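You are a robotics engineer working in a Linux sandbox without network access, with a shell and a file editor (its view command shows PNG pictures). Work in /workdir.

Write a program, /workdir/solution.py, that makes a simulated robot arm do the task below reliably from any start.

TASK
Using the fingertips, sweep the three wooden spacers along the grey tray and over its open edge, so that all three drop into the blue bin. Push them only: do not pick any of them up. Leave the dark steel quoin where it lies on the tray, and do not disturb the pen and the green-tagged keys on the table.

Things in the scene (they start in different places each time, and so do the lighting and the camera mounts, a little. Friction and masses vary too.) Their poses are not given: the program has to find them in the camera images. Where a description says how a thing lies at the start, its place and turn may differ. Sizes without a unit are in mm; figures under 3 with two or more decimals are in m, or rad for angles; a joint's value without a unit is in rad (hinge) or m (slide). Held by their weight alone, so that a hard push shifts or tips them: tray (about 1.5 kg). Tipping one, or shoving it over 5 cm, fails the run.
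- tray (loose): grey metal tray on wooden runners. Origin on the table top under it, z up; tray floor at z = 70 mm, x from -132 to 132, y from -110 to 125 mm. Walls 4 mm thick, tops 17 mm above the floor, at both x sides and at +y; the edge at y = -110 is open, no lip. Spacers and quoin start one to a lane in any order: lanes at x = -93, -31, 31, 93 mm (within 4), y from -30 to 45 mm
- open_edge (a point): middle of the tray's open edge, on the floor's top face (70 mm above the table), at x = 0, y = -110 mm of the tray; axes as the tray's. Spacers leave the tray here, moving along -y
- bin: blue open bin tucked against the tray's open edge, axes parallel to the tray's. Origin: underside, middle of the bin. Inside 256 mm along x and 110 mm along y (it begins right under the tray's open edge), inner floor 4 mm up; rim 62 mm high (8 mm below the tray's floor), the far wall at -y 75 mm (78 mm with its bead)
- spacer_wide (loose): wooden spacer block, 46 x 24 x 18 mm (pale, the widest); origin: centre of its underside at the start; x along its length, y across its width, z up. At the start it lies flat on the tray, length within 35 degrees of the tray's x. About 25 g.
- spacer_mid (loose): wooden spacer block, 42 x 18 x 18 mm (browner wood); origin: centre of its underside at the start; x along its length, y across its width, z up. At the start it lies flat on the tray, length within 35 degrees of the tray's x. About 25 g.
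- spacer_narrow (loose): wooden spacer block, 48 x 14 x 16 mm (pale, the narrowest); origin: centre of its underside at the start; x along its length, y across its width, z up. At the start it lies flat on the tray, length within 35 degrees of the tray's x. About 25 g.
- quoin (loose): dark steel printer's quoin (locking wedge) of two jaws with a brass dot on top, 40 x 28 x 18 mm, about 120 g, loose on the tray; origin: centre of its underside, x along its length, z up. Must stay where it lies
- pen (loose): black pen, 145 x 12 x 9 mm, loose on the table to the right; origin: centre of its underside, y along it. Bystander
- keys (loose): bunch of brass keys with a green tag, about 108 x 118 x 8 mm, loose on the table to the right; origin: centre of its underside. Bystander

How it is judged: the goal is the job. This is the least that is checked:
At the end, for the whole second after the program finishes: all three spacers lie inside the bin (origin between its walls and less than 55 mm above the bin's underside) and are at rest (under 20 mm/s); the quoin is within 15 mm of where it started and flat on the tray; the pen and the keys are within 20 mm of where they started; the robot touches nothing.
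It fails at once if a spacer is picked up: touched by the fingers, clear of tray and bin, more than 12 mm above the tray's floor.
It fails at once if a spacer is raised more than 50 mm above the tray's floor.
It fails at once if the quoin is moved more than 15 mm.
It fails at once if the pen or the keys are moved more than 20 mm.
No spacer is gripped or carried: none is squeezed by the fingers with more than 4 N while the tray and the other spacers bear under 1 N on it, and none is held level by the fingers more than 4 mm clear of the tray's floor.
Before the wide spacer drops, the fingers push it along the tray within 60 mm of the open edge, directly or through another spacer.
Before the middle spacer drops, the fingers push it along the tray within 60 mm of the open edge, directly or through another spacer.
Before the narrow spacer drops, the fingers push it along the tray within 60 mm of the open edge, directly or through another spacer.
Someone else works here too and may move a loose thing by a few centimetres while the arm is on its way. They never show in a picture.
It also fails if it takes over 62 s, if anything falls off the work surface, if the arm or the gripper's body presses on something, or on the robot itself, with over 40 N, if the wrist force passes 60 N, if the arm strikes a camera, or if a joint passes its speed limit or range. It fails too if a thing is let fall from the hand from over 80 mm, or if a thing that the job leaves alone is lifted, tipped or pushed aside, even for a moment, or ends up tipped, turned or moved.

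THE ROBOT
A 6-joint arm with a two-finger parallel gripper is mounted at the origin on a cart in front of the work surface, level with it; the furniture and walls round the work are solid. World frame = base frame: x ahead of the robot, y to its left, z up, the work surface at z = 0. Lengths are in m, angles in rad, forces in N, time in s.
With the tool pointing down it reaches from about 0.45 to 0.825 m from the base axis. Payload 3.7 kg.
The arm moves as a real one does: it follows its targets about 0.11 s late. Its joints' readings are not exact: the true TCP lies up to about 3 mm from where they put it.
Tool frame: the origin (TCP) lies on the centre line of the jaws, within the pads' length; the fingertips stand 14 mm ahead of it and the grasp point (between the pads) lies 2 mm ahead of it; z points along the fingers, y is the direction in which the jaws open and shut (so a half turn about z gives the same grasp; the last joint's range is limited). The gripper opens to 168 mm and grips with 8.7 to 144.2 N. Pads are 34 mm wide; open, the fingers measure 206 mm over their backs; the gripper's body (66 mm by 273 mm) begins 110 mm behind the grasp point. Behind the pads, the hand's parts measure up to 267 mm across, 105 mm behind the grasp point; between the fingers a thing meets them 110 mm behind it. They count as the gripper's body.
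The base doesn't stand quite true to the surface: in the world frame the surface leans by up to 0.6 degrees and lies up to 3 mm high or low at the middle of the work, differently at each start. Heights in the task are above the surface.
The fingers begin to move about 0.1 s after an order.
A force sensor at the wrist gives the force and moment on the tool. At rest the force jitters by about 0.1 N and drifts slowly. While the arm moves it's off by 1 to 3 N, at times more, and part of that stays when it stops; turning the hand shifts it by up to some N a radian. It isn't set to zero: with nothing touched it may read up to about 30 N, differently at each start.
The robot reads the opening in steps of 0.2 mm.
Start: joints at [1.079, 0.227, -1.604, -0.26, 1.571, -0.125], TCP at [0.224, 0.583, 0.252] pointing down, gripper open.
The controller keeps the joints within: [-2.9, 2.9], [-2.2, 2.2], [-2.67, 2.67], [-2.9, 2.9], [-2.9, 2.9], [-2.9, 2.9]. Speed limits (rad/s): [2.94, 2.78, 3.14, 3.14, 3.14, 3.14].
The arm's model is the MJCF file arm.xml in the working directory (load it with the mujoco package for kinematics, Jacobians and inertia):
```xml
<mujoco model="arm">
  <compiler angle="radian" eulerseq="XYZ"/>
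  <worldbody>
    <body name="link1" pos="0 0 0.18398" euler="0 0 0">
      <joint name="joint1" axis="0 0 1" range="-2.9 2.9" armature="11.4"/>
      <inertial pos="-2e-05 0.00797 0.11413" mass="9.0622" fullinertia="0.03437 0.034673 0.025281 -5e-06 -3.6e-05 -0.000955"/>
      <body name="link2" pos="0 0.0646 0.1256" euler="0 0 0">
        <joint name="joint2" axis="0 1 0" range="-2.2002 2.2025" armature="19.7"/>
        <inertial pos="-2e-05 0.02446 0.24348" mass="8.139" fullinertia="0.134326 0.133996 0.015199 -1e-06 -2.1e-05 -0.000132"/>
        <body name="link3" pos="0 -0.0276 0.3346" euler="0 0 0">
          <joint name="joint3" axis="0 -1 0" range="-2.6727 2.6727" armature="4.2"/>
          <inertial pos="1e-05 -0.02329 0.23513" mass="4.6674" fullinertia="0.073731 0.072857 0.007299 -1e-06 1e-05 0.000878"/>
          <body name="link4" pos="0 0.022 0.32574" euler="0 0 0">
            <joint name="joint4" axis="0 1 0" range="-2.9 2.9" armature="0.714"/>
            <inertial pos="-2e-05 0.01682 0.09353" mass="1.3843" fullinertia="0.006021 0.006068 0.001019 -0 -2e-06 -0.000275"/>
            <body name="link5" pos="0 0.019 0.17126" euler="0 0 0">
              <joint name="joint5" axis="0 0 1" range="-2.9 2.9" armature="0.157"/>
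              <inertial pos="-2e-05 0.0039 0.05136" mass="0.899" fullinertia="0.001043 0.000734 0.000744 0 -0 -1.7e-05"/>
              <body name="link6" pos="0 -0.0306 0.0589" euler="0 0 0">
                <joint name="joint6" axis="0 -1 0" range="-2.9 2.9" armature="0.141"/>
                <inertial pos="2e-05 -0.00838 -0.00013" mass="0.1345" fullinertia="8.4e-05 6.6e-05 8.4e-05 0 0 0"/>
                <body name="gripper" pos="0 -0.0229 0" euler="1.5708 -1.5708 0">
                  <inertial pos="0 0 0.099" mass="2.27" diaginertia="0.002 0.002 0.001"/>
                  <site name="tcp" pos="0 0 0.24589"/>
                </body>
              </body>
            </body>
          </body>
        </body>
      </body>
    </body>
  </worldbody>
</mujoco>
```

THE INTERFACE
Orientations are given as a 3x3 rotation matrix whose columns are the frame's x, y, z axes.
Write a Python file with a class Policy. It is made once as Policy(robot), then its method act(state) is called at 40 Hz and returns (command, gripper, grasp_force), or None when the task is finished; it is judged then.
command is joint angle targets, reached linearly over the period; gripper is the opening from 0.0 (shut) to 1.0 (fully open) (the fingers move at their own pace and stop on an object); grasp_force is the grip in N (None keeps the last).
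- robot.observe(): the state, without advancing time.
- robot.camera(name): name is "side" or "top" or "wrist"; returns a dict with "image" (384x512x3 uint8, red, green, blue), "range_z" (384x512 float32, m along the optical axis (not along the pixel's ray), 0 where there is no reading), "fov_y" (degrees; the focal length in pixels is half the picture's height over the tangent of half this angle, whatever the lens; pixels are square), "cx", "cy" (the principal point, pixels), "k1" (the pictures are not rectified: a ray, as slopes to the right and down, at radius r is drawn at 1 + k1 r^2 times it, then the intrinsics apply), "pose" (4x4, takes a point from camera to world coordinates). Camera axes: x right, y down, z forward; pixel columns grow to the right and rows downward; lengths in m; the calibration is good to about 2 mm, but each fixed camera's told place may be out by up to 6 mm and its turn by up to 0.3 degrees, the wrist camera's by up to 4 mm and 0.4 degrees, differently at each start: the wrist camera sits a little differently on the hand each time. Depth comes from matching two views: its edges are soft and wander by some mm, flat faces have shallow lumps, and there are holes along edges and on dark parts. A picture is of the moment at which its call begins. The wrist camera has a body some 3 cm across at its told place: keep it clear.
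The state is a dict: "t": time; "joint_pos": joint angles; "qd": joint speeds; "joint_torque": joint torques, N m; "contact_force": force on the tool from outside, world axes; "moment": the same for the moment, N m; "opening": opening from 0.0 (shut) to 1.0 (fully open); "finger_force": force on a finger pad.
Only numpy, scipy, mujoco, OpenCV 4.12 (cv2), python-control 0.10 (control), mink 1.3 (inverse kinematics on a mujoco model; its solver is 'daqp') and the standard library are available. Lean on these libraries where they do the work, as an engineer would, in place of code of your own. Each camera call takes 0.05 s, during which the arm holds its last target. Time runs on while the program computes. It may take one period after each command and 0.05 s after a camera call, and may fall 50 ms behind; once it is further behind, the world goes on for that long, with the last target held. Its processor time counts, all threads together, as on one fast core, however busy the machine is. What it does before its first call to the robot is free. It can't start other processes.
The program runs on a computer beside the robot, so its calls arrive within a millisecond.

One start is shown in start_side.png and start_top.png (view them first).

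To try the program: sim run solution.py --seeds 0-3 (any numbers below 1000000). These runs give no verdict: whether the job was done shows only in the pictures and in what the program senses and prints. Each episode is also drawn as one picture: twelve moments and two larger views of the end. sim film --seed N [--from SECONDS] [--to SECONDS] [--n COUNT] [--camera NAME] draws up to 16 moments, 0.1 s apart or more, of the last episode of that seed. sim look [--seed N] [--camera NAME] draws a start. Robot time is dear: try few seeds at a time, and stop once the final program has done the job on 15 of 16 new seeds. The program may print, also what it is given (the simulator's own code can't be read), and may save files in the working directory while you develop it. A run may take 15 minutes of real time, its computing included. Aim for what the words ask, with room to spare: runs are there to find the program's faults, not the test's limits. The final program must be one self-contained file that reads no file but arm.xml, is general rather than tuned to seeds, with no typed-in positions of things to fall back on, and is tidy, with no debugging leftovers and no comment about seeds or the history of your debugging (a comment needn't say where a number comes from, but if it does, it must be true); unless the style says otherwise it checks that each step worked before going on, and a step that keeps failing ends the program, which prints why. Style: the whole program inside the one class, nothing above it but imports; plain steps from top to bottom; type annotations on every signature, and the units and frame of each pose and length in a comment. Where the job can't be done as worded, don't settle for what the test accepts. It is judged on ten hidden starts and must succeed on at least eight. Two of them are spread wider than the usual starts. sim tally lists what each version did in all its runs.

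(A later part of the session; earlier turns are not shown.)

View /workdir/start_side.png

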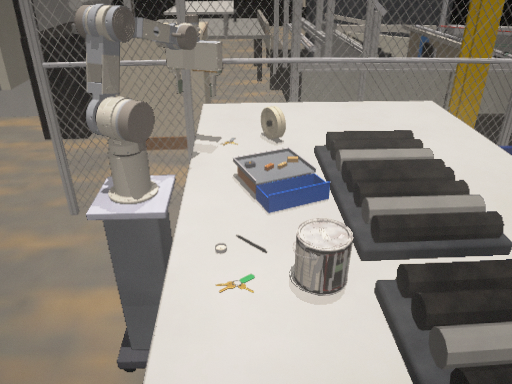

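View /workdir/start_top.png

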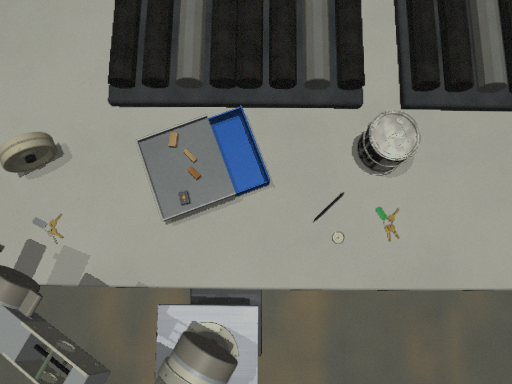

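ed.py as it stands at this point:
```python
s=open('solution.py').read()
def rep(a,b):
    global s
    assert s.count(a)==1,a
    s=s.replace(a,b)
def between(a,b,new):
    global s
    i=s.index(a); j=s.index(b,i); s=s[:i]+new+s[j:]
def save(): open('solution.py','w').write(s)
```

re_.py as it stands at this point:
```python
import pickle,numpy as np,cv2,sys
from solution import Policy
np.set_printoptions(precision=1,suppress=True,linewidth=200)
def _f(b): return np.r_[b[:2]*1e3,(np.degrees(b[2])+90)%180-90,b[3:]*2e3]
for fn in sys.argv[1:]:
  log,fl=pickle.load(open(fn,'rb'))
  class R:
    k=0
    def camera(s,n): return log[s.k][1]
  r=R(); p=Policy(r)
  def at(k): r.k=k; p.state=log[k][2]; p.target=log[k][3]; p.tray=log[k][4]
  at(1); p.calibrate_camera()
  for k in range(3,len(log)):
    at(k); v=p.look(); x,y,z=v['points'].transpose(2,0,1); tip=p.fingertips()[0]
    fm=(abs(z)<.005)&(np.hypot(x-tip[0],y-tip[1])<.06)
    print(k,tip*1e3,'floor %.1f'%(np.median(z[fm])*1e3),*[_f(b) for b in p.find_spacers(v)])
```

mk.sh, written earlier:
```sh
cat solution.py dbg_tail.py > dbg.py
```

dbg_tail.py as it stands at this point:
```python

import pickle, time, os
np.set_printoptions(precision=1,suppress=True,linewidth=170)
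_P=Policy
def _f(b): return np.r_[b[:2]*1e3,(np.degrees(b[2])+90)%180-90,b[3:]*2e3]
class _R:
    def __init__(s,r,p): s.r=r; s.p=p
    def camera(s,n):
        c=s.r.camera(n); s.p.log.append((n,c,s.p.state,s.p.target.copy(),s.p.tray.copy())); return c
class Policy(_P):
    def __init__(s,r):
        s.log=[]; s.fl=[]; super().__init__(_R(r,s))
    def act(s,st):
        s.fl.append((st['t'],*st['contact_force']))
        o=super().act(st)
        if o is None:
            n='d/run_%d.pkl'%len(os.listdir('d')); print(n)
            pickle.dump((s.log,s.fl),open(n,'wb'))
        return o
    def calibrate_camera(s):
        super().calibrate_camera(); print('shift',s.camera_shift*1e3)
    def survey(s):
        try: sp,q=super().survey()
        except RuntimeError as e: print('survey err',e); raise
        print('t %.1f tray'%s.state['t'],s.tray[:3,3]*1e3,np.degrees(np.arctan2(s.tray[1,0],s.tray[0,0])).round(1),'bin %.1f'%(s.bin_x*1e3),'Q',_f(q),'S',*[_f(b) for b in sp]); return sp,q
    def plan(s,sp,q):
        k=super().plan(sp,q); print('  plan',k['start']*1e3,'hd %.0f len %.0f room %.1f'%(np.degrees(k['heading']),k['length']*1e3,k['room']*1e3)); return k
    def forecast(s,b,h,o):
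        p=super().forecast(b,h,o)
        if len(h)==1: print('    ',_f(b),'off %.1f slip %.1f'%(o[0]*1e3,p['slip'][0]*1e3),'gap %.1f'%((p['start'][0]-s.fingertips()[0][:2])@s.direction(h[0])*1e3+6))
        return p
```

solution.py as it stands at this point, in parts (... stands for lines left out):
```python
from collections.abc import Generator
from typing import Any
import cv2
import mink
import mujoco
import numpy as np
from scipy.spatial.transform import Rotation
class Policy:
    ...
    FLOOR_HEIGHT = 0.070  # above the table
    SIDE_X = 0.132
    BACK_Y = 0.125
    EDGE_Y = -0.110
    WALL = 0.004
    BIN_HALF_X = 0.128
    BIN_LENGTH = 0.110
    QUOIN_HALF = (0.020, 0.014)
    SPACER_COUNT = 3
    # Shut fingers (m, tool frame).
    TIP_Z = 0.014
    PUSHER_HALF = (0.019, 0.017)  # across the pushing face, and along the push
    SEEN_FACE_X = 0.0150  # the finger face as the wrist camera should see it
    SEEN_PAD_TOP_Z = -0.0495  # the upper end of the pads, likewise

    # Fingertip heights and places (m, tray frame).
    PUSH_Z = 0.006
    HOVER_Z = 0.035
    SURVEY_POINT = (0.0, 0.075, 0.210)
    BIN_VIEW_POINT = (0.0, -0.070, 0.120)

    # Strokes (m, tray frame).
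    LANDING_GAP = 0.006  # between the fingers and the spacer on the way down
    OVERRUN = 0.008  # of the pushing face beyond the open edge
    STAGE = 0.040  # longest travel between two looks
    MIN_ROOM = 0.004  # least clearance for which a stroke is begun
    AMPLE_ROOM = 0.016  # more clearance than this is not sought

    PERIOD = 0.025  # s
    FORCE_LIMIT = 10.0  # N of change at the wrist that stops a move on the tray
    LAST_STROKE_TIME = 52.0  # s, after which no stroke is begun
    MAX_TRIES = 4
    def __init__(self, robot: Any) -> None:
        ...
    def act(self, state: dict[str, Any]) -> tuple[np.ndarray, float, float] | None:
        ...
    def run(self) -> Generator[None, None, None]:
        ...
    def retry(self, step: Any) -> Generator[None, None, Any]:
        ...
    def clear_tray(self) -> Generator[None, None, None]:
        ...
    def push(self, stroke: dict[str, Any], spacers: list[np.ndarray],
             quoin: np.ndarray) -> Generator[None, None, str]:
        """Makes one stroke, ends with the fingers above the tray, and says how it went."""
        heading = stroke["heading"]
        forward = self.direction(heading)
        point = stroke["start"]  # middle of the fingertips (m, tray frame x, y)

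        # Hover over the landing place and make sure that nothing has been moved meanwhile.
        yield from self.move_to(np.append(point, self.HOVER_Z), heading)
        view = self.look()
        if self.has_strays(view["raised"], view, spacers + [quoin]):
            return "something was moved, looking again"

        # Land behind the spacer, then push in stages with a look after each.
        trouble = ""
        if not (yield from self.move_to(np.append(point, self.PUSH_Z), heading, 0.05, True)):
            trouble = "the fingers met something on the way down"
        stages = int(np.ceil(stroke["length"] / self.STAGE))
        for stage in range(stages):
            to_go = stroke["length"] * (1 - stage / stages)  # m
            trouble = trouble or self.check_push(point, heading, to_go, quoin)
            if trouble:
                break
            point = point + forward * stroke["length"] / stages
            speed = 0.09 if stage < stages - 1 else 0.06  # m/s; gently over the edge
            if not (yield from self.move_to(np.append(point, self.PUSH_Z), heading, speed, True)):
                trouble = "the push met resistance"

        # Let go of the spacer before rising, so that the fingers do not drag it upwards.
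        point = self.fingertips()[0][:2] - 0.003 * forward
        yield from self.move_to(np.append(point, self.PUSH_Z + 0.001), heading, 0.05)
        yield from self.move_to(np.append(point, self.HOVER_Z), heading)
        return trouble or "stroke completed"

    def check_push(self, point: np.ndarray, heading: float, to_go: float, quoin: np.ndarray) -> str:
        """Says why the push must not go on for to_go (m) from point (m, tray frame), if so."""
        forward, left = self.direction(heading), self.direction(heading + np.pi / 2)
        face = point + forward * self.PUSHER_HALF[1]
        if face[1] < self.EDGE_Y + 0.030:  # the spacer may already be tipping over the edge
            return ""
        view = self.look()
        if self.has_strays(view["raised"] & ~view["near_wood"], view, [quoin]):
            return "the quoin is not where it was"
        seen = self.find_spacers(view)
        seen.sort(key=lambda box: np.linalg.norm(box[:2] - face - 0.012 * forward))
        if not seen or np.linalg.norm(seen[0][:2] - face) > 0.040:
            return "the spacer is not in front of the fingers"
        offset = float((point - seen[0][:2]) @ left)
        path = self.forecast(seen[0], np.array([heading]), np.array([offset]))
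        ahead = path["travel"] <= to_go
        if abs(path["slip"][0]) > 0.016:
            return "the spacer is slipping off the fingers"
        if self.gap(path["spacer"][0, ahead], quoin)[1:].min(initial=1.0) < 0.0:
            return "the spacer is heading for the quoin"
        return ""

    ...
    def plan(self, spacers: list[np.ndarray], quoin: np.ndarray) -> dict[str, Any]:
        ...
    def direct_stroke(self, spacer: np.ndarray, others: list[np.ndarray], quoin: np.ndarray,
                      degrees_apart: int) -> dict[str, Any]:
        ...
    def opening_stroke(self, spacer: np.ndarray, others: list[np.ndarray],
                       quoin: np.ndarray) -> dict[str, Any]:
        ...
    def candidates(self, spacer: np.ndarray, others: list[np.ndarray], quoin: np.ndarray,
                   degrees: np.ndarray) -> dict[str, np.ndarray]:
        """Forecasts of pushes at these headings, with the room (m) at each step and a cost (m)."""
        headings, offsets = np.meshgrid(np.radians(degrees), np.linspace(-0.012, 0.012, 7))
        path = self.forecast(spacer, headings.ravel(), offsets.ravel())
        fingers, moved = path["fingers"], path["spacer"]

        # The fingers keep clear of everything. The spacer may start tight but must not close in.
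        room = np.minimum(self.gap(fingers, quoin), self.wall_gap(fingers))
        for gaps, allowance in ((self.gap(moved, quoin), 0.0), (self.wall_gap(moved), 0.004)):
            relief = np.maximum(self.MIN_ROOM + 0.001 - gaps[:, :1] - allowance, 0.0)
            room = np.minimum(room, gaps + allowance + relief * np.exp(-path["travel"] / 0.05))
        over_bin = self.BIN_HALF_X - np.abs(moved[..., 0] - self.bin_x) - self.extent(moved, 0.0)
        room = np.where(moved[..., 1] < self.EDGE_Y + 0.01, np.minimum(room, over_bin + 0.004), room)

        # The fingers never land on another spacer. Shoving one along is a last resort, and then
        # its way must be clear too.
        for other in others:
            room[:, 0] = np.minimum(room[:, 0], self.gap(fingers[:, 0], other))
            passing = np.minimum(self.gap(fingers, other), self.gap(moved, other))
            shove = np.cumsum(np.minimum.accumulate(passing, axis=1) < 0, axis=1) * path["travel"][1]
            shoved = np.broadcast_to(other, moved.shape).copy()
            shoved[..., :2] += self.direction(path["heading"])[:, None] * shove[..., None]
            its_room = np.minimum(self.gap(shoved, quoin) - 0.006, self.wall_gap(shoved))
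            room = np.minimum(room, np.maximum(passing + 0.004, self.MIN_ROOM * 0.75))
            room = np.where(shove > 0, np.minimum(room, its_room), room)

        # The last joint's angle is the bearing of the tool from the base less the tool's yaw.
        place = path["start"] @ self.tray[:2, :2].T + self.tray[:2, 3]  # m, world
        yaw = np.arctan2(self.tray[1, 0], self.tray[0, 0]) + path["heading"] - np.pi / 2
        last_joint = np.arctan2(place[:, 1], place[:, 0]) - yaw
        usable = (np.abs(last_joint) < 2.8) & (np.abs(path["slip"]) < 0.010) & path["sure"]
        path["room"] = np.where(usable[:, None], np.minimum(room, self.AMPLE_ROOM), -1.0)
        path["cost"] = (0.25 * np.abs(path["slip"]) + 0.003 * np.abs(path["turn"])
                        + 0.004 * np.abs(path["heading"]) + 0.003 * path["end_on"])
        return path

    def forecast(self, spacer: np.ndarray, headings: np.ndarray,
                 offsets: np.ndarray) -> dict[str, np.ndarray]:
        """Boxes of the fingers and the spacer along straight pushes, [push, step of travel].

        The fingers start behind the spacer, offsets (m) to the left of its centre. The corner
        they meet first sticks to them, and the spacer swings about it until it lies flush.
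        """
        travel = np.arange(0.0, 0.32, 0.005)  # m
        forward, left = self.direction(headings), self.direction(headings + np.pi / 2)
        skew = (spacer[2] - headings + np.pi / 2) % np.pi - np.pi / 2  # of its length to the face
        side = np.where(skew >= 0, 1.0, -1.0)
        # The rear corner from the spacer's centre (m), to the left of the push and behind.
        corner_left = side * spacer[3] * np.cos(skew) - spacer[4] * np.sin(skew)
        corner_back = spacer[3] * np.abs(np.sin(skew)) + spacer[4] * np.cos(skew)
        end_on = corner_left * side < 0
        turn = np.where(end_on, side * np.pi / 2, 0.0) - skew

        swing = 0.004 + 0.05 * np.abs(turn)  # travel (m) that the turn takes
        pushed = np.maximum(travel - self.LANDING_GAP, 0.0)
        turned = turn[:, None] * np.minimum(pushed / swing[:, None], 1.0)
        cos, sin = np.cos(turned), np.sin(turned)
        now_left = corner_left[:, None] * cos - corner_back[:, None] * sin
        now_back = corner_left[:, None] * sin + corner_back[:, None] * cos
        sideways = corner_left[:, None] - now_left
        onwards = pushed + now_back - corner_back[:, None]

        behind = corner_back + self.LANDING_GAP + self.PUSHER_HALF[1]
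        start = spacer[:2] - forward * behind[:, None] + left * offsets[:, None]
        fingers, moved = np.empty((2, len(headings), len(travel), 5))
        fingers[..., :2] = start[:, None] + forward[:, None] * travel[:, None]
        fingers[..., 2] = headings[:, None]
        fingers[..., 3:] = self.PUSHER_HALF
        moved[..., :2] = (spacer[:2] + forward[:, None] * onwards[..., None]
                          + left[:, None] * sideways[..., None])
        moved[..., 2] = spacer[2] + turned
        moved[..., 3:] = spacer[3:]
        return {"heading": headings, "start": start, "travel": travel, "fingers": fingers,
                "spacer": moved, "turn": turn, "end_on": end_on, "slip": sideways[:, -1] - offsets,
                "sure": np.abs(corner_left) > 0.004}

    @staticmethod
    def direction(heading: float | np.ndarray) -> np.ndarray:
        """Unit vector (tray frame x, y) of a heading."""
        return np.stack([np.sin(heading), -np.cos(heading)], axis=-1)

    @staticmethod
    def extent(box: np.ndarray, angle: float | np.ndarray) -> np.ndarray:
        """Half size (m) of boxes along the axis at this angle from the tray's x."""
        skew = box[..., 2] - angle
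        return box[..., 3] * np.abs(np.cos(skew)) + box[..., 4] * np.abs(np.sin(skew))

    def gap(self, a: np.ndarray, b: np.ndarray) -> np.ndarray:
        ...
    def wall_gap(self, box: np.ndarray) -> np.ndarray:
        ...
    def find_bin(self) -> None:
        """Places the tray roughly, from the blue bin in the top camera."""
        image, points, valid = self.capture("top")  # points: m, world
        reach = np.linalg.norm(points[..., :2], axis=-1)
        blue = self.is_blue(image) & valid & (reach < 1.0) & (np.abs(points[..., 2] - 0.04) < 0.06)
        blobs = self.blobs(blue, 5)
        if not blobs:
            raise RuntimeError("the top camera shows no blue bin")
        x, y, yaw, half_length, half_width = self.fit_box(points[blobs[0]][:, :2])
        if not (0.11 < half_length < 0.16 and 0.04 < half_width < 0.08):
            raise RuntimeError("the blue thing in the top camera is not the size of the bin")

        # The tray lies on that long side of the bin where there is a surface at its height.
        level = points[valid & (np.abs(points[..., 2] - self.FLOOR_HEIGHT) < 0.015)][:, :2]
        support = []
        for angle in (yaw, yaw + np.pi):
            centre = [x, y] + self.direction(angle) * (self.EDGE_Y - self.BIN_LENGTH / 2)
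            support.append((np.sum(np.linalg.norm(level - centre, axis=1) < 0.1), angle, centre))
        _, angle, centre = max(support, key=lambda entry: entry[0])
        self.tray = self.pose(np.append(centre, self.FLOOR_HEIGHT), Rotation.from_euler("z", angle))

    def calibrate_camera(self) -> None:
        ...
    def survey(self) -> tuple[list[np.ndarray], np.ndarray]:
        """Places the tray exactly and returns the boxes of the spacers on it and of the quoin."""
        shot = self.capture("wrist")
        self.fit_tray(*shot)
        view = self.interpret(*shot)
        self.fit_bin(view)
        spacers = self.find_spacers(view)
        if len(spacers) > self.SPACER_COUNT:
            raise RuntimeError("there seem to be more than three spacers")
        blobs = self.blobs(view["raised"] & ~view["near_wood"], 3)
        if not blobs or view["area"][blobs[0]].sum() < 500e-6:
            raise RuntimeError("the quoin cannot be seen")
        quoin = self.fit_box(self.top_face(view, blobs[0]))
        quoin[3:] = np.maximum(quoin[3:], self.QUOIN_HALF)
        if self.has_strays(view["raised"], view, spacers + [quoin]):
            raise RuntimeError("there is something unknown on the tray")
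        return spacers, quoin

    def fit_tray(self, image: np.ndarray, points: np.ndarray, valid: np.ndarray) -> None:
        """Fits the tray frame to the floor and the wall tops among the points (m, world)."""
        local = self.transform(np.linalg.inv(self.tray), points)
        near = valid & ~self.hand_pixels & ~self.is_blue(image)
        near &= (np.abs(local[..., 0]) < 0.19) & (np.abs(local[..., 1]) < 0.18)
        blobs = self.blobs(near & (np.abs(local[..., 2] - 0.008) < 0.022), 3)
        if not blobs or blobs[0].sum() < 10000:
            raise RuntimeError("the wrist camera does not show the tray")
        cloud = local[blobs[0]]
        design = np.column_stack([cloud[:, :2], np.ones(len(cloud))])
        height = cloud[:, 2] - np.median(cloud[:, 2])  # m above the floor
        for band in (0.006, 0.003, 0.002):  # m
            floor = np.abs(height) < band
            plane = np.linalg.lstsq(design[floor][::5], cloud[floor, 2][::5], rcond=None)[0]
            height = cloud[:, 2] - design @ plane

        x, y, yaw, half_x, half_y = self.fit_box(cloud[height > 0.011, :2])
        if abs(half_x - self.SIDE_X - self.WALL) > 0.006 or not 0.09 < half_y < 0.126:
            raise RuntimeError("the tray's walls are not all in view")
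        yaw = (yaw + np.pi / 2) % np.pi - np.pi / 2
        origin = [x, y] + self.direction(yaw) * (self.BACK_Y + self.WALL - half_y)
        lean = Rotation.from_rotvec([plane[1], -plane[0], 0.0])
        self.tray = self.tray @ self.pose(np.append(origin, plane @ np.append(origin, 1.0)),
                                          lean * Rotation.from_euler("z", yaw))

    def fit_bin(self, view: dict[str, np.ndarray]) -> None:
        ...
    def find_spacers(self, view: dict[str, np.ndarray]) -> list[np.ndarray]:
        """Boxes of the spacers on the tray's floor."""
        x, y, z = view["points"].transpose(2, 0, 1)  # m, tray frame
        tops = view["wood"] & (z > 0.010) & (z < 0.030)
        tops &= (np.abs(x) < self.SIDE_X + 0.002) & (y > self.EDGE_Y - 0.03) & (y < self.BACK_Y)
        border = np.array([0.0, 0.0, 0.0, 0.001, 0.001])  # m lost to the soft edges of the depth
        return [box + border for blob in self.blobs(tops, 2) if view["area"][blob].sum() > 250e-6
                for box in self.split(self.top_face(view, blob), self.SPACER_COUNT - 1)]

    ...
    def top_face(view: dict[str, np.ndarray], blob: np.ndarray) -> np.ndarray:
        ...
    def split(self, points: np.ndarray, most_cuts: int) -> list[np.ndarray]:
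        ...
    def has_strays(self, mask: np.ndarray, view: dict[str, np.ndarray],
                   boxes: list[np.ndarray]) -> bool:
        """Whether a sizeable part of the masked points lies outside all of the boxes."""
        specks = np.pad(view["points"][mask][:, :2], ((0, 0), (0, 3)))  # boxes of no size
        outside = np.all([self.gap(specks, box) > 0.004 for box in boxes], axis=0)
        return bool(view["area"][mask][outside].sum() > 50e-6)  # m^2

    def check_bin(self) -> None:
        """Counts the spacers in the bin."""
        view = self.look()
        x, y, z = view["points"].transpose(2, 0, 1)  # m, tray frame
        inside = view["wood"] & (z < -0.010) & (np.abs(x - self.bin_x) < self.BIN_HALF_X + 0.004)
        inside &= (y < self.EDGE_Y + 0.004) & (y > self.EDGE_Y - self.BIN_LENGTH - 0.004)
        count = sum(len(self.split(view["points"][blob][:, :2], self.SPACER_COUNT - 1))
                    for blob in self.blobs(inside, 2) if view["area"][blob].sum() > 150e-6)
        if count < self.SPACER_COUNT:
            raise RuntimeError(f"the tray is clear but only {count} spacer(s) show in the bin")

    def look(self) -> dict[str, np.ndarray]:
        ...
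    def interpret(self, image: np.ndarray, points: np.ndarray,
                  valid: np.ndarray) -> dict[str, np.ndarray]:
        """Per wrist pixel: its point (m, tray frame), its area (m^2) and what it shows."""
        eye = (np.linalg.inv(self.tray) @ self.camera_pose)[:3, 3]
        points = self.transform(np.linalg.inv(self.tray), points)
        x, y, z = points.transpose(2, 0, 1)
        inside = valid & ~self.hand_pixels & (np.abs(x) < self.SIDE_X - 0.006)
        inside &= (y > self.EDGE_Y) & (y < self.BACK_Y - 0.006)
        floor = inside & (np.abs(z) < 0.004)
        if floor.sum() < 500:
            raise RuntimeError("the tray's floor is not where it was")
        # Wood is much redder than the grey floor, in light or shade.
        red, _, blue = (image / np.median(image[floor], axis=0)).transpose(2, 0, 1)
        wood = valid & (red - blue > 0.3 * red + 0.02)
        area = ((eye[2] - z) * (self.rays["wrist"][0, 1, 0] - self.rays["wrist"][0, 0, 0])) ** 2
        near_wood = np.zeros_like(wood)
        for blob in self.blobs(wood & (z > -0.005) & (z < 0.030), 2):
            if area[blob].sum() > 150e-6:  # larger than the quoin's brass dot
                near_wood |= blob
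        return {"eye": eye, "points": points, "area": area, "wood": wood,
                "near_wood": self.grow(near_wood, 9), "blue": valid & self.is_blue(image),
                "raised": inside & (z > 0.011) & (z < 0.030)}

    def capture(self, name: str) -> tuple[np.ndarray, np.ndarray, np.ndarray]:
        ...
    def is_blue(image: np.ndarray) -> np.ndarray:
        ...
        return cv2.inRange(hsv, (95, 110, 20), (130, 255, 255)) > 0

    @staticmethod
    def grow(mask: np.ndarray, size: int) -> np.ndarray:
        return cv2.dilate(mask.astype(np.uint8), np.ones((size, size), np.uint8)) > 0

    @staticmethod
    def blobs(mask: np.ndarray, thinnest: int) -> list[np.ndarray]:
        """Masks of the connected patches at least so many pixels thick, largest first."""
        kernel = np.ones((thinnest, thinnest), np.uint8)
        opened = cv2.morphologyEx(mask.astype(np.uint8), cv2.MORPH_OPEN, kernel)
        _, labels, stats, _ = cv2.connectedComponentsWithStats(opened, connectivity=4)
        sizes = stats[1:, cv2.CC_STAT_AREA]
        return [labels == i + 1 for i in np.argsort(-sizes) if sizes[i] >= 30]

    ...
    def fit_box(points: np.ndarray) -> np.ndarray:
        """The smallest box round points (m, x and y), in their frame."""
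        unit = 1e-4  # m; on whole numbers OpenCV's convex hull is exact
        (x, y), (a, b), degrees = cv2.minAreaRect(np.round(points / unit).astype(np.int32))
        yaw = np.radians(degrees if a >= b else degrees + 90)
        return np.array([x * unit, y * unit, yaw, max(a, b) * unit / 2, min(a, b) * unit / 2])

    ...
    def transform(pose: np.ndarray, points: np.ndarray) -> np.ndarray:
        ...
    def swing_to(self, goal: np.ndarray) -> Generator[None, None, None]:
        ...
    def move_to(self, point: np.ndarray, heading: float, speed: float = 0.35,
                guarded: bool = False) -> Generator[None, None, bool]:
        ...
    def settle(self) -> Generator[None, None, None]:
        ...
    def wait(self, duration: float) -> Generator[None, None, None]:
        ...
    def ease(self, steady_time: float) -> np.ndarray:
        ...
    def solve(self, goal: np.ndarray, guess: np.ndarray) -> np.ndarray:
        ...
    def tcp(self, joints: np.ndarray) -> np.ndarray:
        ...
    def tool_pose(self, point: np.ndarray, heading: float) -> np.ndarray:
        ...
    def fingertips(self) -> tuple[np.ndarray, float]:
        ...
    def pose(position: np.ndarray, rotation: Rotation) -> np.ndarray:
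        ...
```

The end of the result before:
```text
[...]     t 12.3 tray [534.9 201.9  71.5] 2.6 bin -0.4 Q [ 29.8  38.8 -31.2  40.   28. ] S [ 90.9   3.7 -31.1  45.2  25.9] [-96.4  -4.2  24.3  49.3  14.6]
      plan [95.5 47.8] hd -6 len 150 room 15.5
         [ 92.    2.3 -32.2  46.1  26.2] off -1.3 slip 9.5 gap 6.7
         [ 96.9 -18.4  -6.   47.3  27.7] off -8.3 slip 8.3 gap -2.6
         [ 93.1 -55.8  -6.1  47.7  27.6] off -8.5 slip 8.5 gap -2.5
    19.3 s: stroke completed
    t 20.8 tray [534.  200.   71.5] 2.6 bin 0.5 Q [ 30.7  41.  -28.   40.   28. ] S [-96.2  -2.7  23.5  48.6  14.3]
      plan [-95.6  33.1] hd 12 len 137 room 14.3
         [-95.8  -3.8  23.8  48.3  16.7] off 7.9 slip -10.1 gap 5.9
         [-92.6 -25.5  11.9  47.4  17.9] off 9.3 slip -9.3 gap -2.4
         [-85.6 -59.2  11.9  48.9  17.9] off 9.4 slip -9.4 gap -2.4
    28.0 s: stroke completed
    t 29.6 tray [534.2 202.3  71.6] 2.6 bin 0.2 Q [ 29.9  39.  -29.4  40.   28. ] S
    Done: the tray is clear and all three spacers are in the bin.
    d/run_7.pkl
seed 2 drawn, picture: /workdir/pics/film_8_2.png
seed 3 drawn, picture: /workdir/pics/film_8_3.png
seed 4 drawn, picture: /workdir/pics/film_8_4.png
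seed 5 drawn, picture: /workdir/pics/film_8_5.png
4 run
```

```bash
cd /workdir; python - <<'E'
from ed import *
between('        unit = 1e-4','    @staticmethod\n    def transform','''        (x, y), (a, b), degrees = cv2.minAreaRect(points.astype(np.float32))
        yaw = np.radians(degrees if a >= b else degrees + 90)
        return np.array([x, y, yaw, max(a, b) / 2, min(a, b) / 2])

''')
between('    def blobs(','        _, labels','''    def blobs(mask: np.ndarray) -> list[np.ndarray]:
        """Masks of the connected patches, largest first, without specks and threads."""
        opened = cv2.morphologyEx(mask.astype(np.uint8), cv2.MORPH_OPEN, np.ones((3, 3), np.uint8))
''')
import re,ed
for a,b in [('blobs(blue, 5)','blobs(blue)'),('["near_wood"], 3)','["near_wood"])'),('< 0.022), 3)','< 0.022))'),('blobs(tops, 2)','blobs(tops)'),('blobs(inside, 2)','blobs(inside)'),('(z < 0.030), 2)','(z < 0.030))')]: rep(a,b)
rep('''        if self.has_strays(view["raised"], view, spacers + [quoin]):
            return "something''','''        blocks = spacers + [quoin]
        if self.has_strays(view["raised"], view, blocks) or self.has_left(view, blocks):
            return "something''')
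rep('''view, [quoin]):
''','''view, [quoin]):
''')
rep('''    def check_bin(''','''    def has_left(self, view: dict[str, np.ndarray], boxes: list[np.ndarray]) -> bool:
        """Whether bare floor shows where one of the boxes should be."""
        specks = np.pad(view["points"][view["floor"]][::4, :2], ((0, 0), (0, 3)))
        within = np.any([self.gap(specks, box) < -0.003 for box in boxes], axis=0)
        return bool(4 * view["area"][view["floor"]][::4][within].sum() > 50e-6)  # m^2

    def check_bin(''')
rep('''                "raised": inside''','''                "floor": floor, "raised": inside''')
save()
E
python re_.py d/run_1.pkl d/run_2.pkl | grep -E '^(10|11) '
cat > stress.py <<'E'
import numpy as np,sys,time
from solution import Policy
np.set_printoptions(precision=0,suppress=True,linewidth=200)
p=Policy(None); p.tray[:3,3]=[.57,.05,.07]
rng=np.random.default_rng(0); D=float(sys.argv[1]); N=int(sys.argv[2])
H=[(.023,.012),(.021,.009),(.024,.007),(.020,.014)]
fails=0; ns=[]; rooms=[]; tm=0
for it in range(N):
    B=[np.array([x+rng.uniform(-.004,.004),rng.uniform(-.03,.045),rng.uniform(-.61,.61),*h]) for x,h in zip(rng.permutation([-.093,-.031,.031,.093]),H)]
    while D:
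        i=rng.integers(4); a=rng.uniform(0,6.3); b=B[i].copy(); b[:2]+=rng.uniform(.02,D)*np.array([np.cos(a),np.sin(a)]); b[2]+=rng.uniform(-.2,.2)
        if p.wall_gap(b)>.001 and all(p.gap(b,B[j])>.001 for j in range(4) if j!=i): B[i]=b; break
    S,q=B[:3],B[3]; n=0; rm=1
    try:
        while S:
            t=time.time(); k=p.plan(S,q); tm=max(tm,time.time()-t); n+=1; rm=min(rm,k['room'])
            if n>7: raise RuntimeError('loop')
            h=k['heading']; best=None
            for j,b in enumerate(S):
                f=p.forecast(b,np.array([h]),np.array([(k['start']-b[:2])@p.direction(h+np.pi/2)]))
                if np.linalg.norm(f['start'][0]-k['start'])<1e-5 and abs((k['start']-b[:2])@p.direction(h+np.pi/2))<.02: best=j,f
            j,f=best; e=f['spacer'][0,min(63,np.searchsorted(f['travel'],k['length']))]
            S=S[:j]+S[j+1:]+([] if e[1]<-.11 else [e])
    except RuntimeError as e:
        fails+=1; print(e,[b*[1e3,1e3,57.3,2e3,2e3] for b in S],'Q',q[:3]*[1e3,1e3,57.3])
    ns.append(n); rooms.append(rm)
print('fails',fails,N,np.bincount(ns),'room',np.percentile(rooms,[1,5,10,25,50])*1e3,'tmax',tm)
E
export OMP_NUM_THREADS=1; python stress.py 0 400 > s0 & python stress.py 0.045 400 >s1; wait; cat s0 s1
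```

```text
10 [-91.2 -62.2   6. ] floor 1.2 [-92.  -88.1   7.8  42.5  21.1] [30.8 -3.3  2.7 42.2 15.5]
10 [-31.7   1.7   6. ] floor 1.0 [-94.7  -2.2  -5.7  48.3  26.8] [-31.3 -31.7  -4.3  49.   16.2]
11 [-31.7 -32.5   6. ] floor 1.2 [-31.6 -56.6  -0.1  47.7  17. ] [-94.3  -7.2  -3.2  48.2  20.4]
fails 0 400 [  0   0   0 400] room [ 8. 10. 11. 13. 15.] tmax 0.08557415008544922
no spacer can be pushed without striking the quoin or a wall [array([-94., -12., -35.,  48.,  14.])] Q [-58.  20. -20.]
no spacer can be pushed without striking the quoin or a wall [array([-92.,  38.,  -6.,  46.,  24.])] Q [-72. -12. -12.]
no spacer can be pushed without striking the quoin or a wall [array([-89.,  70., -13.,  46.,  24.])] Q [93.  5. 17.]
no spacer can be pushed without striking the quoin or a wall [array([-34., -20.,  11.,  42.,  18.])] Q [-65.  -0.  24.]
no spacer can be pushed without striking the quoin or a wall [array([-109.,   78.,    6.,   42.,   18.])] Q [-34. -27. -32.]
no spacer can be pushed without striking the quoin or a wall [array([-105.,   38.,   35.,   46.,   24.])] Q [-28.  14.  14.]
no spacer can be pushed without striking the quoin or a wall [array([-103.,    4.,   39.,   46.,   24.])] Q [94.  3. 32.]
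no spacer can be pushed without striking the quoin or a wall [array([-93., -20.,  12.,  42.,  18.])] Q [-74.  19. -19.]
no spacer can be pushed without striking the quoin or a wall [array([33., 12., 33., 48., 14.])] Q [ -0.  31. -20.]
no spacer can be pushed without striking the quoin or a wall [array([20., 76., 24., 46., 24.])] Q [-28.  34. -26.]
no spacer can be pushed without striking the quoin or a wall [array([-94.,  -5., -31.,  48.,  14.])] Q [-57.  28. -39.]
no spacer can be pushed without striking the quoin or a wall [array([-87.,  78.,  32.,  48.,  14.])] Q [94. 11. 32.]
no spacer can be pushed without striking the quoin or a wall [array([-81.,  78.,  -6.,  48.,  14.])] Q [-29. -13. -19.]
no spacer can be pushed without striking the quoin or a wall [array([ 95.,  36., -35.,  42.,  18.])] Q [ 66.   9. -28.]
no spacer can be pushed without striking the quoin or a wall [array([-106.,  -59.,   34.,   48.,   14.])] Q [ 96.   2. -33.]
fails 15 400 [  0   0  15 334  49   2] room [ 3.  4.  5.  7. 11.] tmax 0.45738744735717773
```

```bash
cd /workdir; python - <<'E'
from ed import *
rep("LANDING_GAP = 0.006  # between the fingers and the spacer on the way down","LANDING_GAPS = (0.006, 0.003)  # from the fingers to the spacer on the way down: usual, tight")
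rep("np.array([heading]), np.array([offset]))","np.array([heading]), np.array([offset]), np.zeros(1))")
between("        headings, offsets = np.meshgrid","        over_bin =",'''        grid = np.meshgrid(np.radians(degrees), np.linspace(-0.012, 0.012, 7), self.LANDING_GAPS)
        headings, offsets, landing_gaps = (values.ravel() for values in grid)
        path = self.forecast(spacer, headings, offsets, landing_gaps)
        fingers, moved = path["fingers"], path["spacer"]
        last_resort = 0.75 * self.MIN_ROOM  # the room (m) credited to a harmless brush

        # The fingers keep clear of everything. The spacer may start close to the quoin but must
        # then draw away from it, and it may graze a wall.
        room = np.minimum(self.gap(fingers, quoin), self.wall_gap(fingers))
        room[:, 0] = np.where(landing_gaps < self.LANDING_GAPS[0],
                              np.minimum(room[:, 0], 1.5 * self.MIN_ROOM), room[:, 0])
        to_quoin, to_wall = self.gap(moved, quoin), self.wall_gap(moved)
        relief = np.maximum(self.MIN_ROOM + 0.001 - to_quoin[:, :1], 0.0)
        room = np.minimum(room, to_quoin + relief * np.exp(-path["travel"] / 0.05))
        room = np.minimum(room, np.clip(last_resort, to_wall + 0.004, to_wall + 0.011))
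''')
rep("np.maximum(passing + 0.004, self.MIN_ROOM * 0.75)","np.maximum(passing + 0.004, last_resort)")
rep('''headings: np.ndarray,
                 offsets: np.ndarray) ->''','''headings: np.ndarray, offsets: np.ndarray,
                 landing_gaps: np.ndarray) ->''')
rep('''        The fingers start behind the spacer, offsets (m) to the left of its centre. The corner
        they meet first sticks to them, and the spacer swings about it until it lies flush.''','''        The fingers start landing_gaps (m) behind the spacer and offsets (m) to the left of its
        centre. The corner they meet first sticks to them, and the spacer swings about it until
        it lies flush.''')
rep("travel - self.LANDING_GAP, 0.0)","travel - landing_gaps[:, None], 0.0)")
rep("corner_back + self.LANDING_GAP +","corner_back + landing_gaps +")
save()
s=open('stress.py').read()
s=s.replace("for j,b in enumerate(S):","for j,b,g in [(j,b,g) for j,b in enumerate(S) for g in p.LANDING_GAPS]:").replace("p.direction(h+np.pi/2)]))","p.direction(h+np.pi/2)]),np.array([g]))")
open('stress.py','w').write(s)
s=open('dbg_tail.py').read().replace("forecast(s,b,h,o)","forecast(s,b,h,o,g)").replace("forecast(b,h,o)","forecast(b,h,o,g)").replace("*1e3+6)","*1e3)")
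open('dbg_tail.py','w').write(s)
E
export OMP_NUM_THREADS=1; python stress.py 0 200 > s0 & python stress.py 0.045 400 >s1 &
sh mk.sh; cp dbg.py t1.py; cat >> t1.py <<'E'
_Q=Policy
class Policy(_Q):
    def creep(s,p,d,h,n):
        f0=s.state['contact_force'].copy()
        for i in range(n):
            s.target=s.solve(s.tool_pose(p+d*i*1e-4,h),s.target); yield
            if np.linalg.norm(s.state['contact_force']-f0)>3: break
        t=np.linalg.inv(s.tray)@s.tcp(s.state['joint_pos']); print('touch',(t[:3,3]+.014*t[:3,2])*1e3,s.state['contact_force']-f0)
        yield from s.move_to(p,h,.05)
    def clear_tray(s):
        sp,q=s.survey()
        for p,d in (([0,-.085,.006],[0,0,-1]),([.105,-.085,.006],[1,0,0]),([-.105,-.085,.006],[-1,0,0]),([0,.1,.006],[0,1,0])):
            p=np.array(p); yield from s.move_to(p+[0,0,.03],0.); yield from s.move_to(p,0.,.05)
            yield from s.creep(p,np.array(d),0.,150); yield from s.move_to(p+[0,0,.03],0.)
        yield from s.move_to(np.array([.134,-.07,.035]),0.)
        print('guard',(yield from s.move_to(np.array([.134,-.07,.006]),0.,.05,True)))
        yield from s.move_to(np.array([.134,-.07,.035]),0.)
E
sim run t1.py --seeds 4; wait; cat s0 s1
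```

```text
seed 4: ran (29.4 s)
  peaks (forces smoothed over 0.04 s; joint_speed as a share of its limit): {'wrist_N': 27.99, 'joint_speed': 0.44}
  printed:
    shift [-2.2 -0.6 -3.7]
    t 2.2 tray [578.8  16.   71.8] -3.0 bin -0.0 Q [95.5 37.7  6.7 40.  28. ] S [-27.8   8.6 -22.3  45.9  24.9] [-91.4  -4.1  -0.4  42.9  19.3] [29.9 26.6 -9.8 46.4 15.4]
    touch [  0.  -85.    1.6] [-1.4  0.3  3. ]
    touch [112.9 -85.    5.9] [-5.2  0.5  3.3]
    touch [-114.2  -85.     6. ] [ 3.5  0.3 -2.6]
    touch [  0.1 103.2   6. ] [-0.9 -2.9  1.1]
    guard False
    Stopped: the tray is clear but only 0 spacer(s) show in the bin.
    d/run_8.pkl
seed 4 drawn, picture: /workdir/pics/film_9_4.png
1 run
fails 0 200 [  0   0   0 200] room [ 7. 10. 11. 13. 14.] tmax 0.1877446174621582
no spacer can be pushed without striking the quoin or a wall [array([-94., -12., -35.,  48.,  14.])] Q [-58.  20. -20.]
no spacer can be pushed without striking the quoin or a wall [array([-92.,  38.,  -6.,  46.,  24.])] Q [-72. -12. -12.]
no spacer can be pushed without striking the quoin or a wall [array([-34., -20.,  11.,  42.,  18.])] Q [-65.  -0.  24.]
no spacer can be pushed without striking the quoin or a wall [array([-109.,   78.,    6.,   42.,   18.])] Q [-34. -27. -32.]
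no spacer can be pushed without striking the quoin or a wall [array([-103.,    4.,   39.,   46.,   24.])] Q [94.  3. 32.]
no spacer can be pushed without striking the quoin or a wall [array([-93., -20.,  12.,  42.,  18.])] Q [-74.  19. -19.]
no spacer can be pushed without striking the quoin or a wall [array([33., 12., 33., 48., 14.])] Q [ -0.  31. -20.]
no spacer can be pushed without striking the quoin or a wall [array([20., 76., 24., 46., 24.])] Q [-28.  34. -26.]
no spacer can be pushed without striking the quoin or a wall [array([-94.,  -5., -31.,  48.,  14.])] Q [-57.  28. -39.]
no spacer can be pushed without striking the quoin or a wall [array([-87.,  78.,  32.,  48.,  14.])] Q [94. 11. 32.]
no spacer can be pushed without striking the quoin or a wall [array([-81.,  78.,  -6.,  48.,  14.])] Q [-29. -13. -19.]
no spacer can be pushed without striking the quoin or a wall [array([ 95.,  36., -35.,  42.,  18.])] Q [ 66.   9. -28.]
fails 12 400 [  0   0  12 336  50   2] room [ 3.  4.  5.  7. 11.] tmax 0.9562983512878418
```

```bash
cd /workdir; cat > yb.py <<'E'
import pickle,numpy as np,cv2,sys
from solution import Policy
for fn in sys.argv[1:]:
  log,fl=pickle.load(open(fn,'rb'))
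  class R:
    k=0
    def camera(s,n): return log[s.k][1]
  r=R(); p=Policy(r)
  def at(k): r.k=k; p.state=log[k][2]; p.target=log[k][3]; p.tray=log[k][4]
  at(1); p.calibrate_camera()
  for k in (2,3,5):
    at(k); p.tray=log[3][4]; v=p.look(); P=v['points']; x,y,z=P.transpose(2,0,1)
    s=P-v['eye']; F=v['eye']+s*(-v['eye'][2]/s[...,2:])
    nb=v['blue']&(abs(F[...,0])<.1); e=p.grow(nb,3)&~v['blue']&(abs(F[...,1]+.11)<.01)&(abs(F[...,0])<.09)
    b=(z>.011)&(z<.025)&(y>.11)&(y<.14)&(abs(x)<.12)&~p.hand_pixels
    print(fn,k,'edge %.1f'%(1e3*np.median(F[e][:,1])),'back',np.round(1e3*np.percentile(y[b],[5,50,95]),1) if b.sum()>20 else '')
E
python yb.py d/run_[4567].pkl 2>/dev/null
```

```text
d/run_4.pkl 2 edge -113.8 back [120.1 122.4 126.9]
d/run_4.pkl 3 edge -114.3 back 
d/run_4.pkl 5 edge -114.6 back 
d/run_5.pkl 2 edge -112.9 back [121.  122.5 126.6]
d/run_5.pkl 3 edge -113.8 back [120.3 121.7 126. ]
d/run_5.pkl 5 edge -113.9 back 
d/run_6.pkl 2 edge -112.8 back [121.  122.6 126.8]
d/run_6.pkl 3 edge -113.7 back 
d/run_6.pkl 5 edge -113.4 back 
d/run_7.pkl 2 edge -112.5 back [121.  123.1 126.7]
d/run_7.pkl 3 edge nan back [120.3 121.3 123.4]
d/run_7.pkl 5 edge -113.7 back
```

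```bash
cd /workdir; python - <<'E'
from ed import *
rep('''        x, y, yaw, half_x, half_y = self.fit_box(cloud[height > 0.011, :2])
''','''        raised = cloud[height > 0.011, :2]
        x, y, yaw, half_x, half_y = self.fit_box(raised)
''')
rep('''        origin = [x, y] + self.direction(yaw) * (self.BACK_Y + self.WALL - half_y)
''','''        # The back wall's outline is smeared outwards, so go by the bulk of its points instead.
        behind = ([x, y] - raised) @ self.direction(yaw)  # m from the middle of the walls
        back = np.median(behind[behind > half_y - 0.015])
        origin = [x, y] + self.direction(yaw) * (self.BACK_Y + self.WALL / 4 - back)
''')
rep("PUSH_Z = 0.006","PUSH_Z = 0.007")
rep("SURVEY_POINT = (0.0, 0.075, 0.210)","SURVEY_POINT = (0.0, 0.080, 0.210)")
save()
E
sh mk.sh; cp dbg.py t2.py; cat >> t2.py <<'E'
_Q=Policy
class Policy(_Q):
    n=0
    def survey(s):
        sp,q=super().survey(); s.n+=1
        if s.n==s.lie: sp=[sp[0]+[0.005,-.028,0,0,0]]+sp[1:] if len(sp)==1 else [b+[0.005,-.028,0,0,0] for b in sp]
        return sp,q
    lie=-1
    def clear_tray(s):
        sp,q=s.survey(); best=(-1,)
        for i,b in enumerate(sp):
            P=s.candidates(b,sp[:i]+sp[i+1:],q,np.arange(-110,111,5)); R=np.minimum.accumulate(P['room'],1)
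            M=P['spacer']; ok=(R>.0045)&(M[...,1]>q[1])&(P['travel']>.01)
            sc=np.where(ok,.1-abs(M[...,0]-q[0]),-1); j,k=np.unravel_index(sc.argmax(),sc.shape)
            if sc[j,k]>best[0]: best=(sc[j,k],dict(start=P['start'][j],heading=P['heading'][j],length=P['travel'][k]),M[j,k])
        print('setup',best[1]['heading']*57.3,_f(best[2]))
        print((yield from s.push(best[1],sp,q))); s.lie=3
        yield from super().clear_tray()
E
sim run t2.py --seeds 1,3,6
```

```text
seed 1: ran (31.42 s, 0.5 s of it while the program computed)
  peaks (forces smoothed over 0.04 s; joint_speed as a share of its limit): {'wrist_N': 4.42, 'joint_speed': 0.44}
  printed:
    shift [ 0.4  2.1 -0.4]
    t 1.8 tray [556.9  42.4  68.1] 22.0 bin -0.6 Q [ 89.4  -0.5 -17.3  40.   28. ] S [-94.9   2.4  -7.1  46.8  25. ] [30.2 29.1 -0.1 42.2 18.5] [-30.9 -27.9  -2.1  47.8  14.2]
    setup 100.00736613927508 [89.3 43.5 10.  42.2 18.5]
         [28.1 26.6  2.2 44.3 19.1] off 10.1 slip -7.0 gap -0.3
         [56.1 36.6 13.7 44.4 18.8] off 5.2 slip -6.6 gap -3.0
    stroke completed
    t 11.0 tray [556.3  42.3  68.1] 21.8 bin 0.6 Q [ 90.1   0.5 -17.   40.   28. ] S [-94.4   2.1  -7.8  46.5  25.6] [89.5 45.1 16.3 44.1 18. ] [-29.9 -27.4  -3.9  47.9  14.5]
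      plan [-28.3   3.2] hd -3 len 104 room 16.0
         [-31.2 -29.9  -3.   48.5  16.7] off 1.2 slip -1.2 gap 7.9
         [-33.1 -55.2  -3.1  48.7  17.1] off 1.8 slip -1.8 gap -1.8
    16.9 s: stroke completed
    t 18.4 tray [557.1  42.5  68.1] 22.0 bin -1.1 Q [ 89.3   0.1 -18.4  40.   28. ] S [-95.4   2.2  -6.6  46.3  25.8] [89.5 44.5 14.3 43.4 18.9]
      plan [-90.4  12.7] hd 0 len 114 room 16.0
    19.7 s: something was moved, looking again
    t 21.2 tray [556.7  42.3  68.1] 21.8 bin 0.1 Q [ 90.    0.6 -17.8  40.   28. ] S [-94.9   2.1  -7.6  46.4  25. ] [89.2 45.  11.6 43.4 18.8]
      plan [-93.   41.8] hd 3 len 143 room 16.0
         [-95.4   0.1  -6.5  47.5  26. ] off 4.6 slip -2.1 gap 7.8
         [-92.7 -22.6   2.9  46.7  26.8] off 3.1 slip -3.0 gap -1.9
         [-91.4 -58.3   2.9  46.4  26.8] off 3.7 slip -3.6 gap -1.9
    28.2 s: stroke completed
    t 29.8 tray [556.4  42.2  68.1] 21.6 bin 0.5 Q [ 89.8   0.8 -21.1  40.   28. ] S [89.2 45.1 13.1 44.  19.3]
    Stopped: no spacer can be pushed without striking the quoin or a wall.
    d/run_9.pkl
seed 3: ran (39.12 s, 0.24 s of it while the program computed)
  peaks (forces smoothed over 0.04 s; joint_speed as a share of its limit): {'wrist_N': 4.49, 'joint_speed': 0.44}
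  printed:
    shift [-1.7 -0.1  1.2]
    t 1.9 tray [578.6  -8.6  68.1] 11.2 bin 1.0 Q [-27.8 -21.4 -17.9  40.   28. ] S [ 31.4  13.6 -23.4  45.7  23.9] [-94.2   2.7  -0.1  42.7  18.2] [92.  18.3 31.4 47.1 14.7]
    setup -65.0047879905288 [  0.9  14.2 -63.6  45.7  23.9]
         [ 31.7  12.4 -23.3  47.7  25.3] off -13.2 slip -1.2 gap 5.0
    the spacer is heading for the quoin
    t 7.7 tray [579.6  -8.1  68.1] 10.9 bin 0.3 Q [-30.  -21.8 -13.9  40.   28. ] S [ 30.   14.  -22.8  45.2  24.7] [-95.3   1.6   0.3  42.2  17.7] [90.2 18.6 31.  49.7 14.4]
      plan [-95.3  33.5] hd 0 len 135 room 15.3
         [-96.9   0.2   2.3  42.6  20.1] off 1.7 slip -2.1 gap 5.4
         [-97.4 -26.2  -0.   42.7  20.6] off 2.2 slip -2.1 gap -1.2
         [-98.1 -60.   -0.1  42.5  20.5] off 2.9 slip -2.9 gap -1.1
    14.7 s: stroke completed
    t 16.4 tray [579.6  -8.4  68.1] 11.3 bin -0.3 Q [-29.2 -21.5 -15.7  40.   28. ] S [ 30.2  14.2 -23.5  46.   24.5] [90.7 18.2 29.8 47.6 14.6]
      plan [46.8 21.8] hd -18 len 130 room 14.6
    17.5 s: something was moved, looking again
    t 18.7 tray [579.5  -8.4  68.1] 11.3 bin -0.0 Q [-29.4 -21.6 -13.4  40.   28. ] S [ 30.7  13.7 -23.4  46.   25.1] [90.5 18.5 30.8 49.2 14.1]
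      plan [41.  53.5] hd -9 len 157 room 12.0
         [ 29.6  12.3 -23.6  46.8  26.1] off 4.9 slip -0.8 gap 7.0
         [ 29.2 -13.5  -9.   46.5  25.1] off 1.3 slip -1.3 gap -0.7
         [ 22.8 -52.3  -9.   46.3  25.1] off 1.5 slip -1.5 gap -0.5
         [ 16.5 -90.6  -9.   46.5  25.8] off 1.7 slip -1.6 gap -1.2
    25.8 s: stroke completed
    t 27.3 tray [579.1  -8.2  68.1] 11.2 bin 0.6 Q [-28.8 -21.8 -14.6  40.   28. ] S [90.8 18.3 30.6 48.4 13.7]
      plan [82.8 59.5] hd 0 len 161 room 16.0
         [90.9 16.6 31.4 48.8 15.8] off -8.1 slip 0.5 gap 6.4
         [88.2  1.1  8.  48.7 16.5] off -5.4 slip 4.0 gap -2.3
         [ 86.2 -29.3  -0.   48.3  16.1] off -3.5 slip 3.5 gap -0.4
         [ 86.  -61.1  -0.   48.1  15.3] off -3.2 slip 3.2 gap -0.3
    34.8 s: stroke completed
    t 36.7 tray [579.8  -8.1  68.1] 11.2 bin -0.2 Q [-29.8 -21.6 -15.3  40.   28. ] S
    Done: the tray is clear and all three spacers are in the bin.
    d/run_10.pkl
seed 6: ran (55.94 s, 3.44 s of it while the program computed)
  peaks (forces smoothed over 0.04 s; joint_speed as a share of its limit): {'wrist_N': 4.36, 'joint_speed': 0.44}
  printed:
    shift [-1.4 -1.7  2.8]
    t 2.6 tray [576.  168.6  72.3] 5.5 bin 0.1 Q [-87.7  18.6  -3.4  40.   28. ] S [-29.  -19.9 -10.8  46.4  24.4] [ 89.4 -13.5  22.9  41.7  18.7] [27.9 43.8 19.7 48.1 15.3]
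    setup -40.00294645571003 [-16.5  19.7 -40.   48.1  15.3]
         [28.  41.9 20.  49.6 15.4] off -13.3 slip -5.8 gap 6.7
         [22.5 29.6  4.2 49.6 16.2] off -17.0 slip 4.3 gap -13.1
    stroke completed
    t 9.4 tray [575.8 168.8  72.3] 5.5 bin 0.7 Q [-87.5  18.2  -2.8  40.5  28. ] S [-28.8 -20.1 -10.8  46.2  24. ] [ 89.2 -13.9  23.3  42.8  19.9] [ 9.3  5.8 16.  48.  14.6]
      plan [83.2 25.5] hd 3 len 127 room 16.0
         [ 89.7 -16.5  25.2  43.1  20.6] off -4.4 slip -1.1 gap 7.6
         [ 87.6 -31.8   3.   43.   20.6] off -1.5 slip 1.5 gap -1.5
         [ 89.5 -63.8   3.   43.   20.5] off -1.6 slip 1.6 gap -1.1
    16.1 s: stroke completed
    t 17.7 tray [576.6 168.9  72.3] 5.2 bin -0.1 Q [-88.4  17.8  -2.7  40.   28. ] S [-29.7 -20.3 -11.2  45.6  24.7] [ 8.4  5.5 14.7 48.  14.5]
      plan [-29.3   1.4] hd 75 len 25 room 7.3
    20.8 s: something was moved, looking again
    t 22.8 tray [575.9 168.7  72.3] 5.6 bin 0.1 Q [-88.2  18.6  -3.5  40.   28. ] S [-29.2 -19.5 -12.2  46.3  23.9] [ 9.3  6.  15.1 48.3 14.3]
      plan [-33.4  29.9] hd 75 len 25 room 7.7
         [ 8.8  3.3 13.6 49.3 15.2] off 14.7 slip 4.8 gap 5.4
    28.4 s: stroke completed
    t 30.3 tray [576.  168.8  72.3] 5.2 bin 1.0 Q [-88.4  17.5  -2.7  40.   28. ] S [-29.2 -19.9 -12.3  45.5  24. ] [15.3  1.7 20.1 47.9 14.6]
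      plan [ 1.1 28.9] hd 20 len 70 room 3.6
         [14.8 -0.7 20.  48.2 15.8] off -2.7 slip 2.7 gap 7.6
         [ 23.7 -26.1  19.9  48.7  16.9] off -2.4 slip 2.4 gap -1.1
    36.5 s: stroke completed
    t 37.9 tray [575.9 168.8  72.3] 5.4 bin 0.3 Q [-88.3  18.2  -4.6  40.6  28. ] S [-29.4 -20.4 -13.5  45.5  24.6] [ 36.1 -55.8  17.   48.7  15.3]
      plan [-25.4  19.9] hd 0 len 121 room 16.0
         [-29.4 -22.5 -14.6  47.3  26.2] off 4.1 slip 0.0 gap 6.8
         [-26.  -39.3  -0.   47.1  26.5] off 0.6 slip -0.6 gap -1.3
         [-26.  -69.6  -0.   46.3  26.5] off 0.6 slip -0.6 gap -1.3
    44.7 s: stroke completed
    t 46.3 tray [576.3 168.9  72.3] 5.5 bin 0.7 Q [-88.4  17.7  -2.7  40.   28. ] S [ 35.6 -55.7  18.4  48.3  14.8]
      plan [ 31.6 -18. ] hd 0 len 83 room 16.0
         [ 35.4 -58.   20.   47.9  15.9] off -3.8 slip -0.3 gap 7.3
         [ 33.2 -70.1  -0.   49.3  16.9] off -1.6 slip 1.6 gap -1.1
    52.0 s: stroke completed
    t 53.5 tray [575.9 168.7  72.3] 5.2 bin 1.0 Q [-87.7  17.6  -3.1  40.   28. ] S
    Done: the tray is clear and all three spacers are in the bin.
    d/run_11.pkl
seed 1 drawn, picture: /workdir/pics/film_12_1.png
seed 3 drawn, picture: /workdir/pics/film_12_3.png
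seed 6 drawn, picture: /workdir/pics/film_12_6.png
3 run
```

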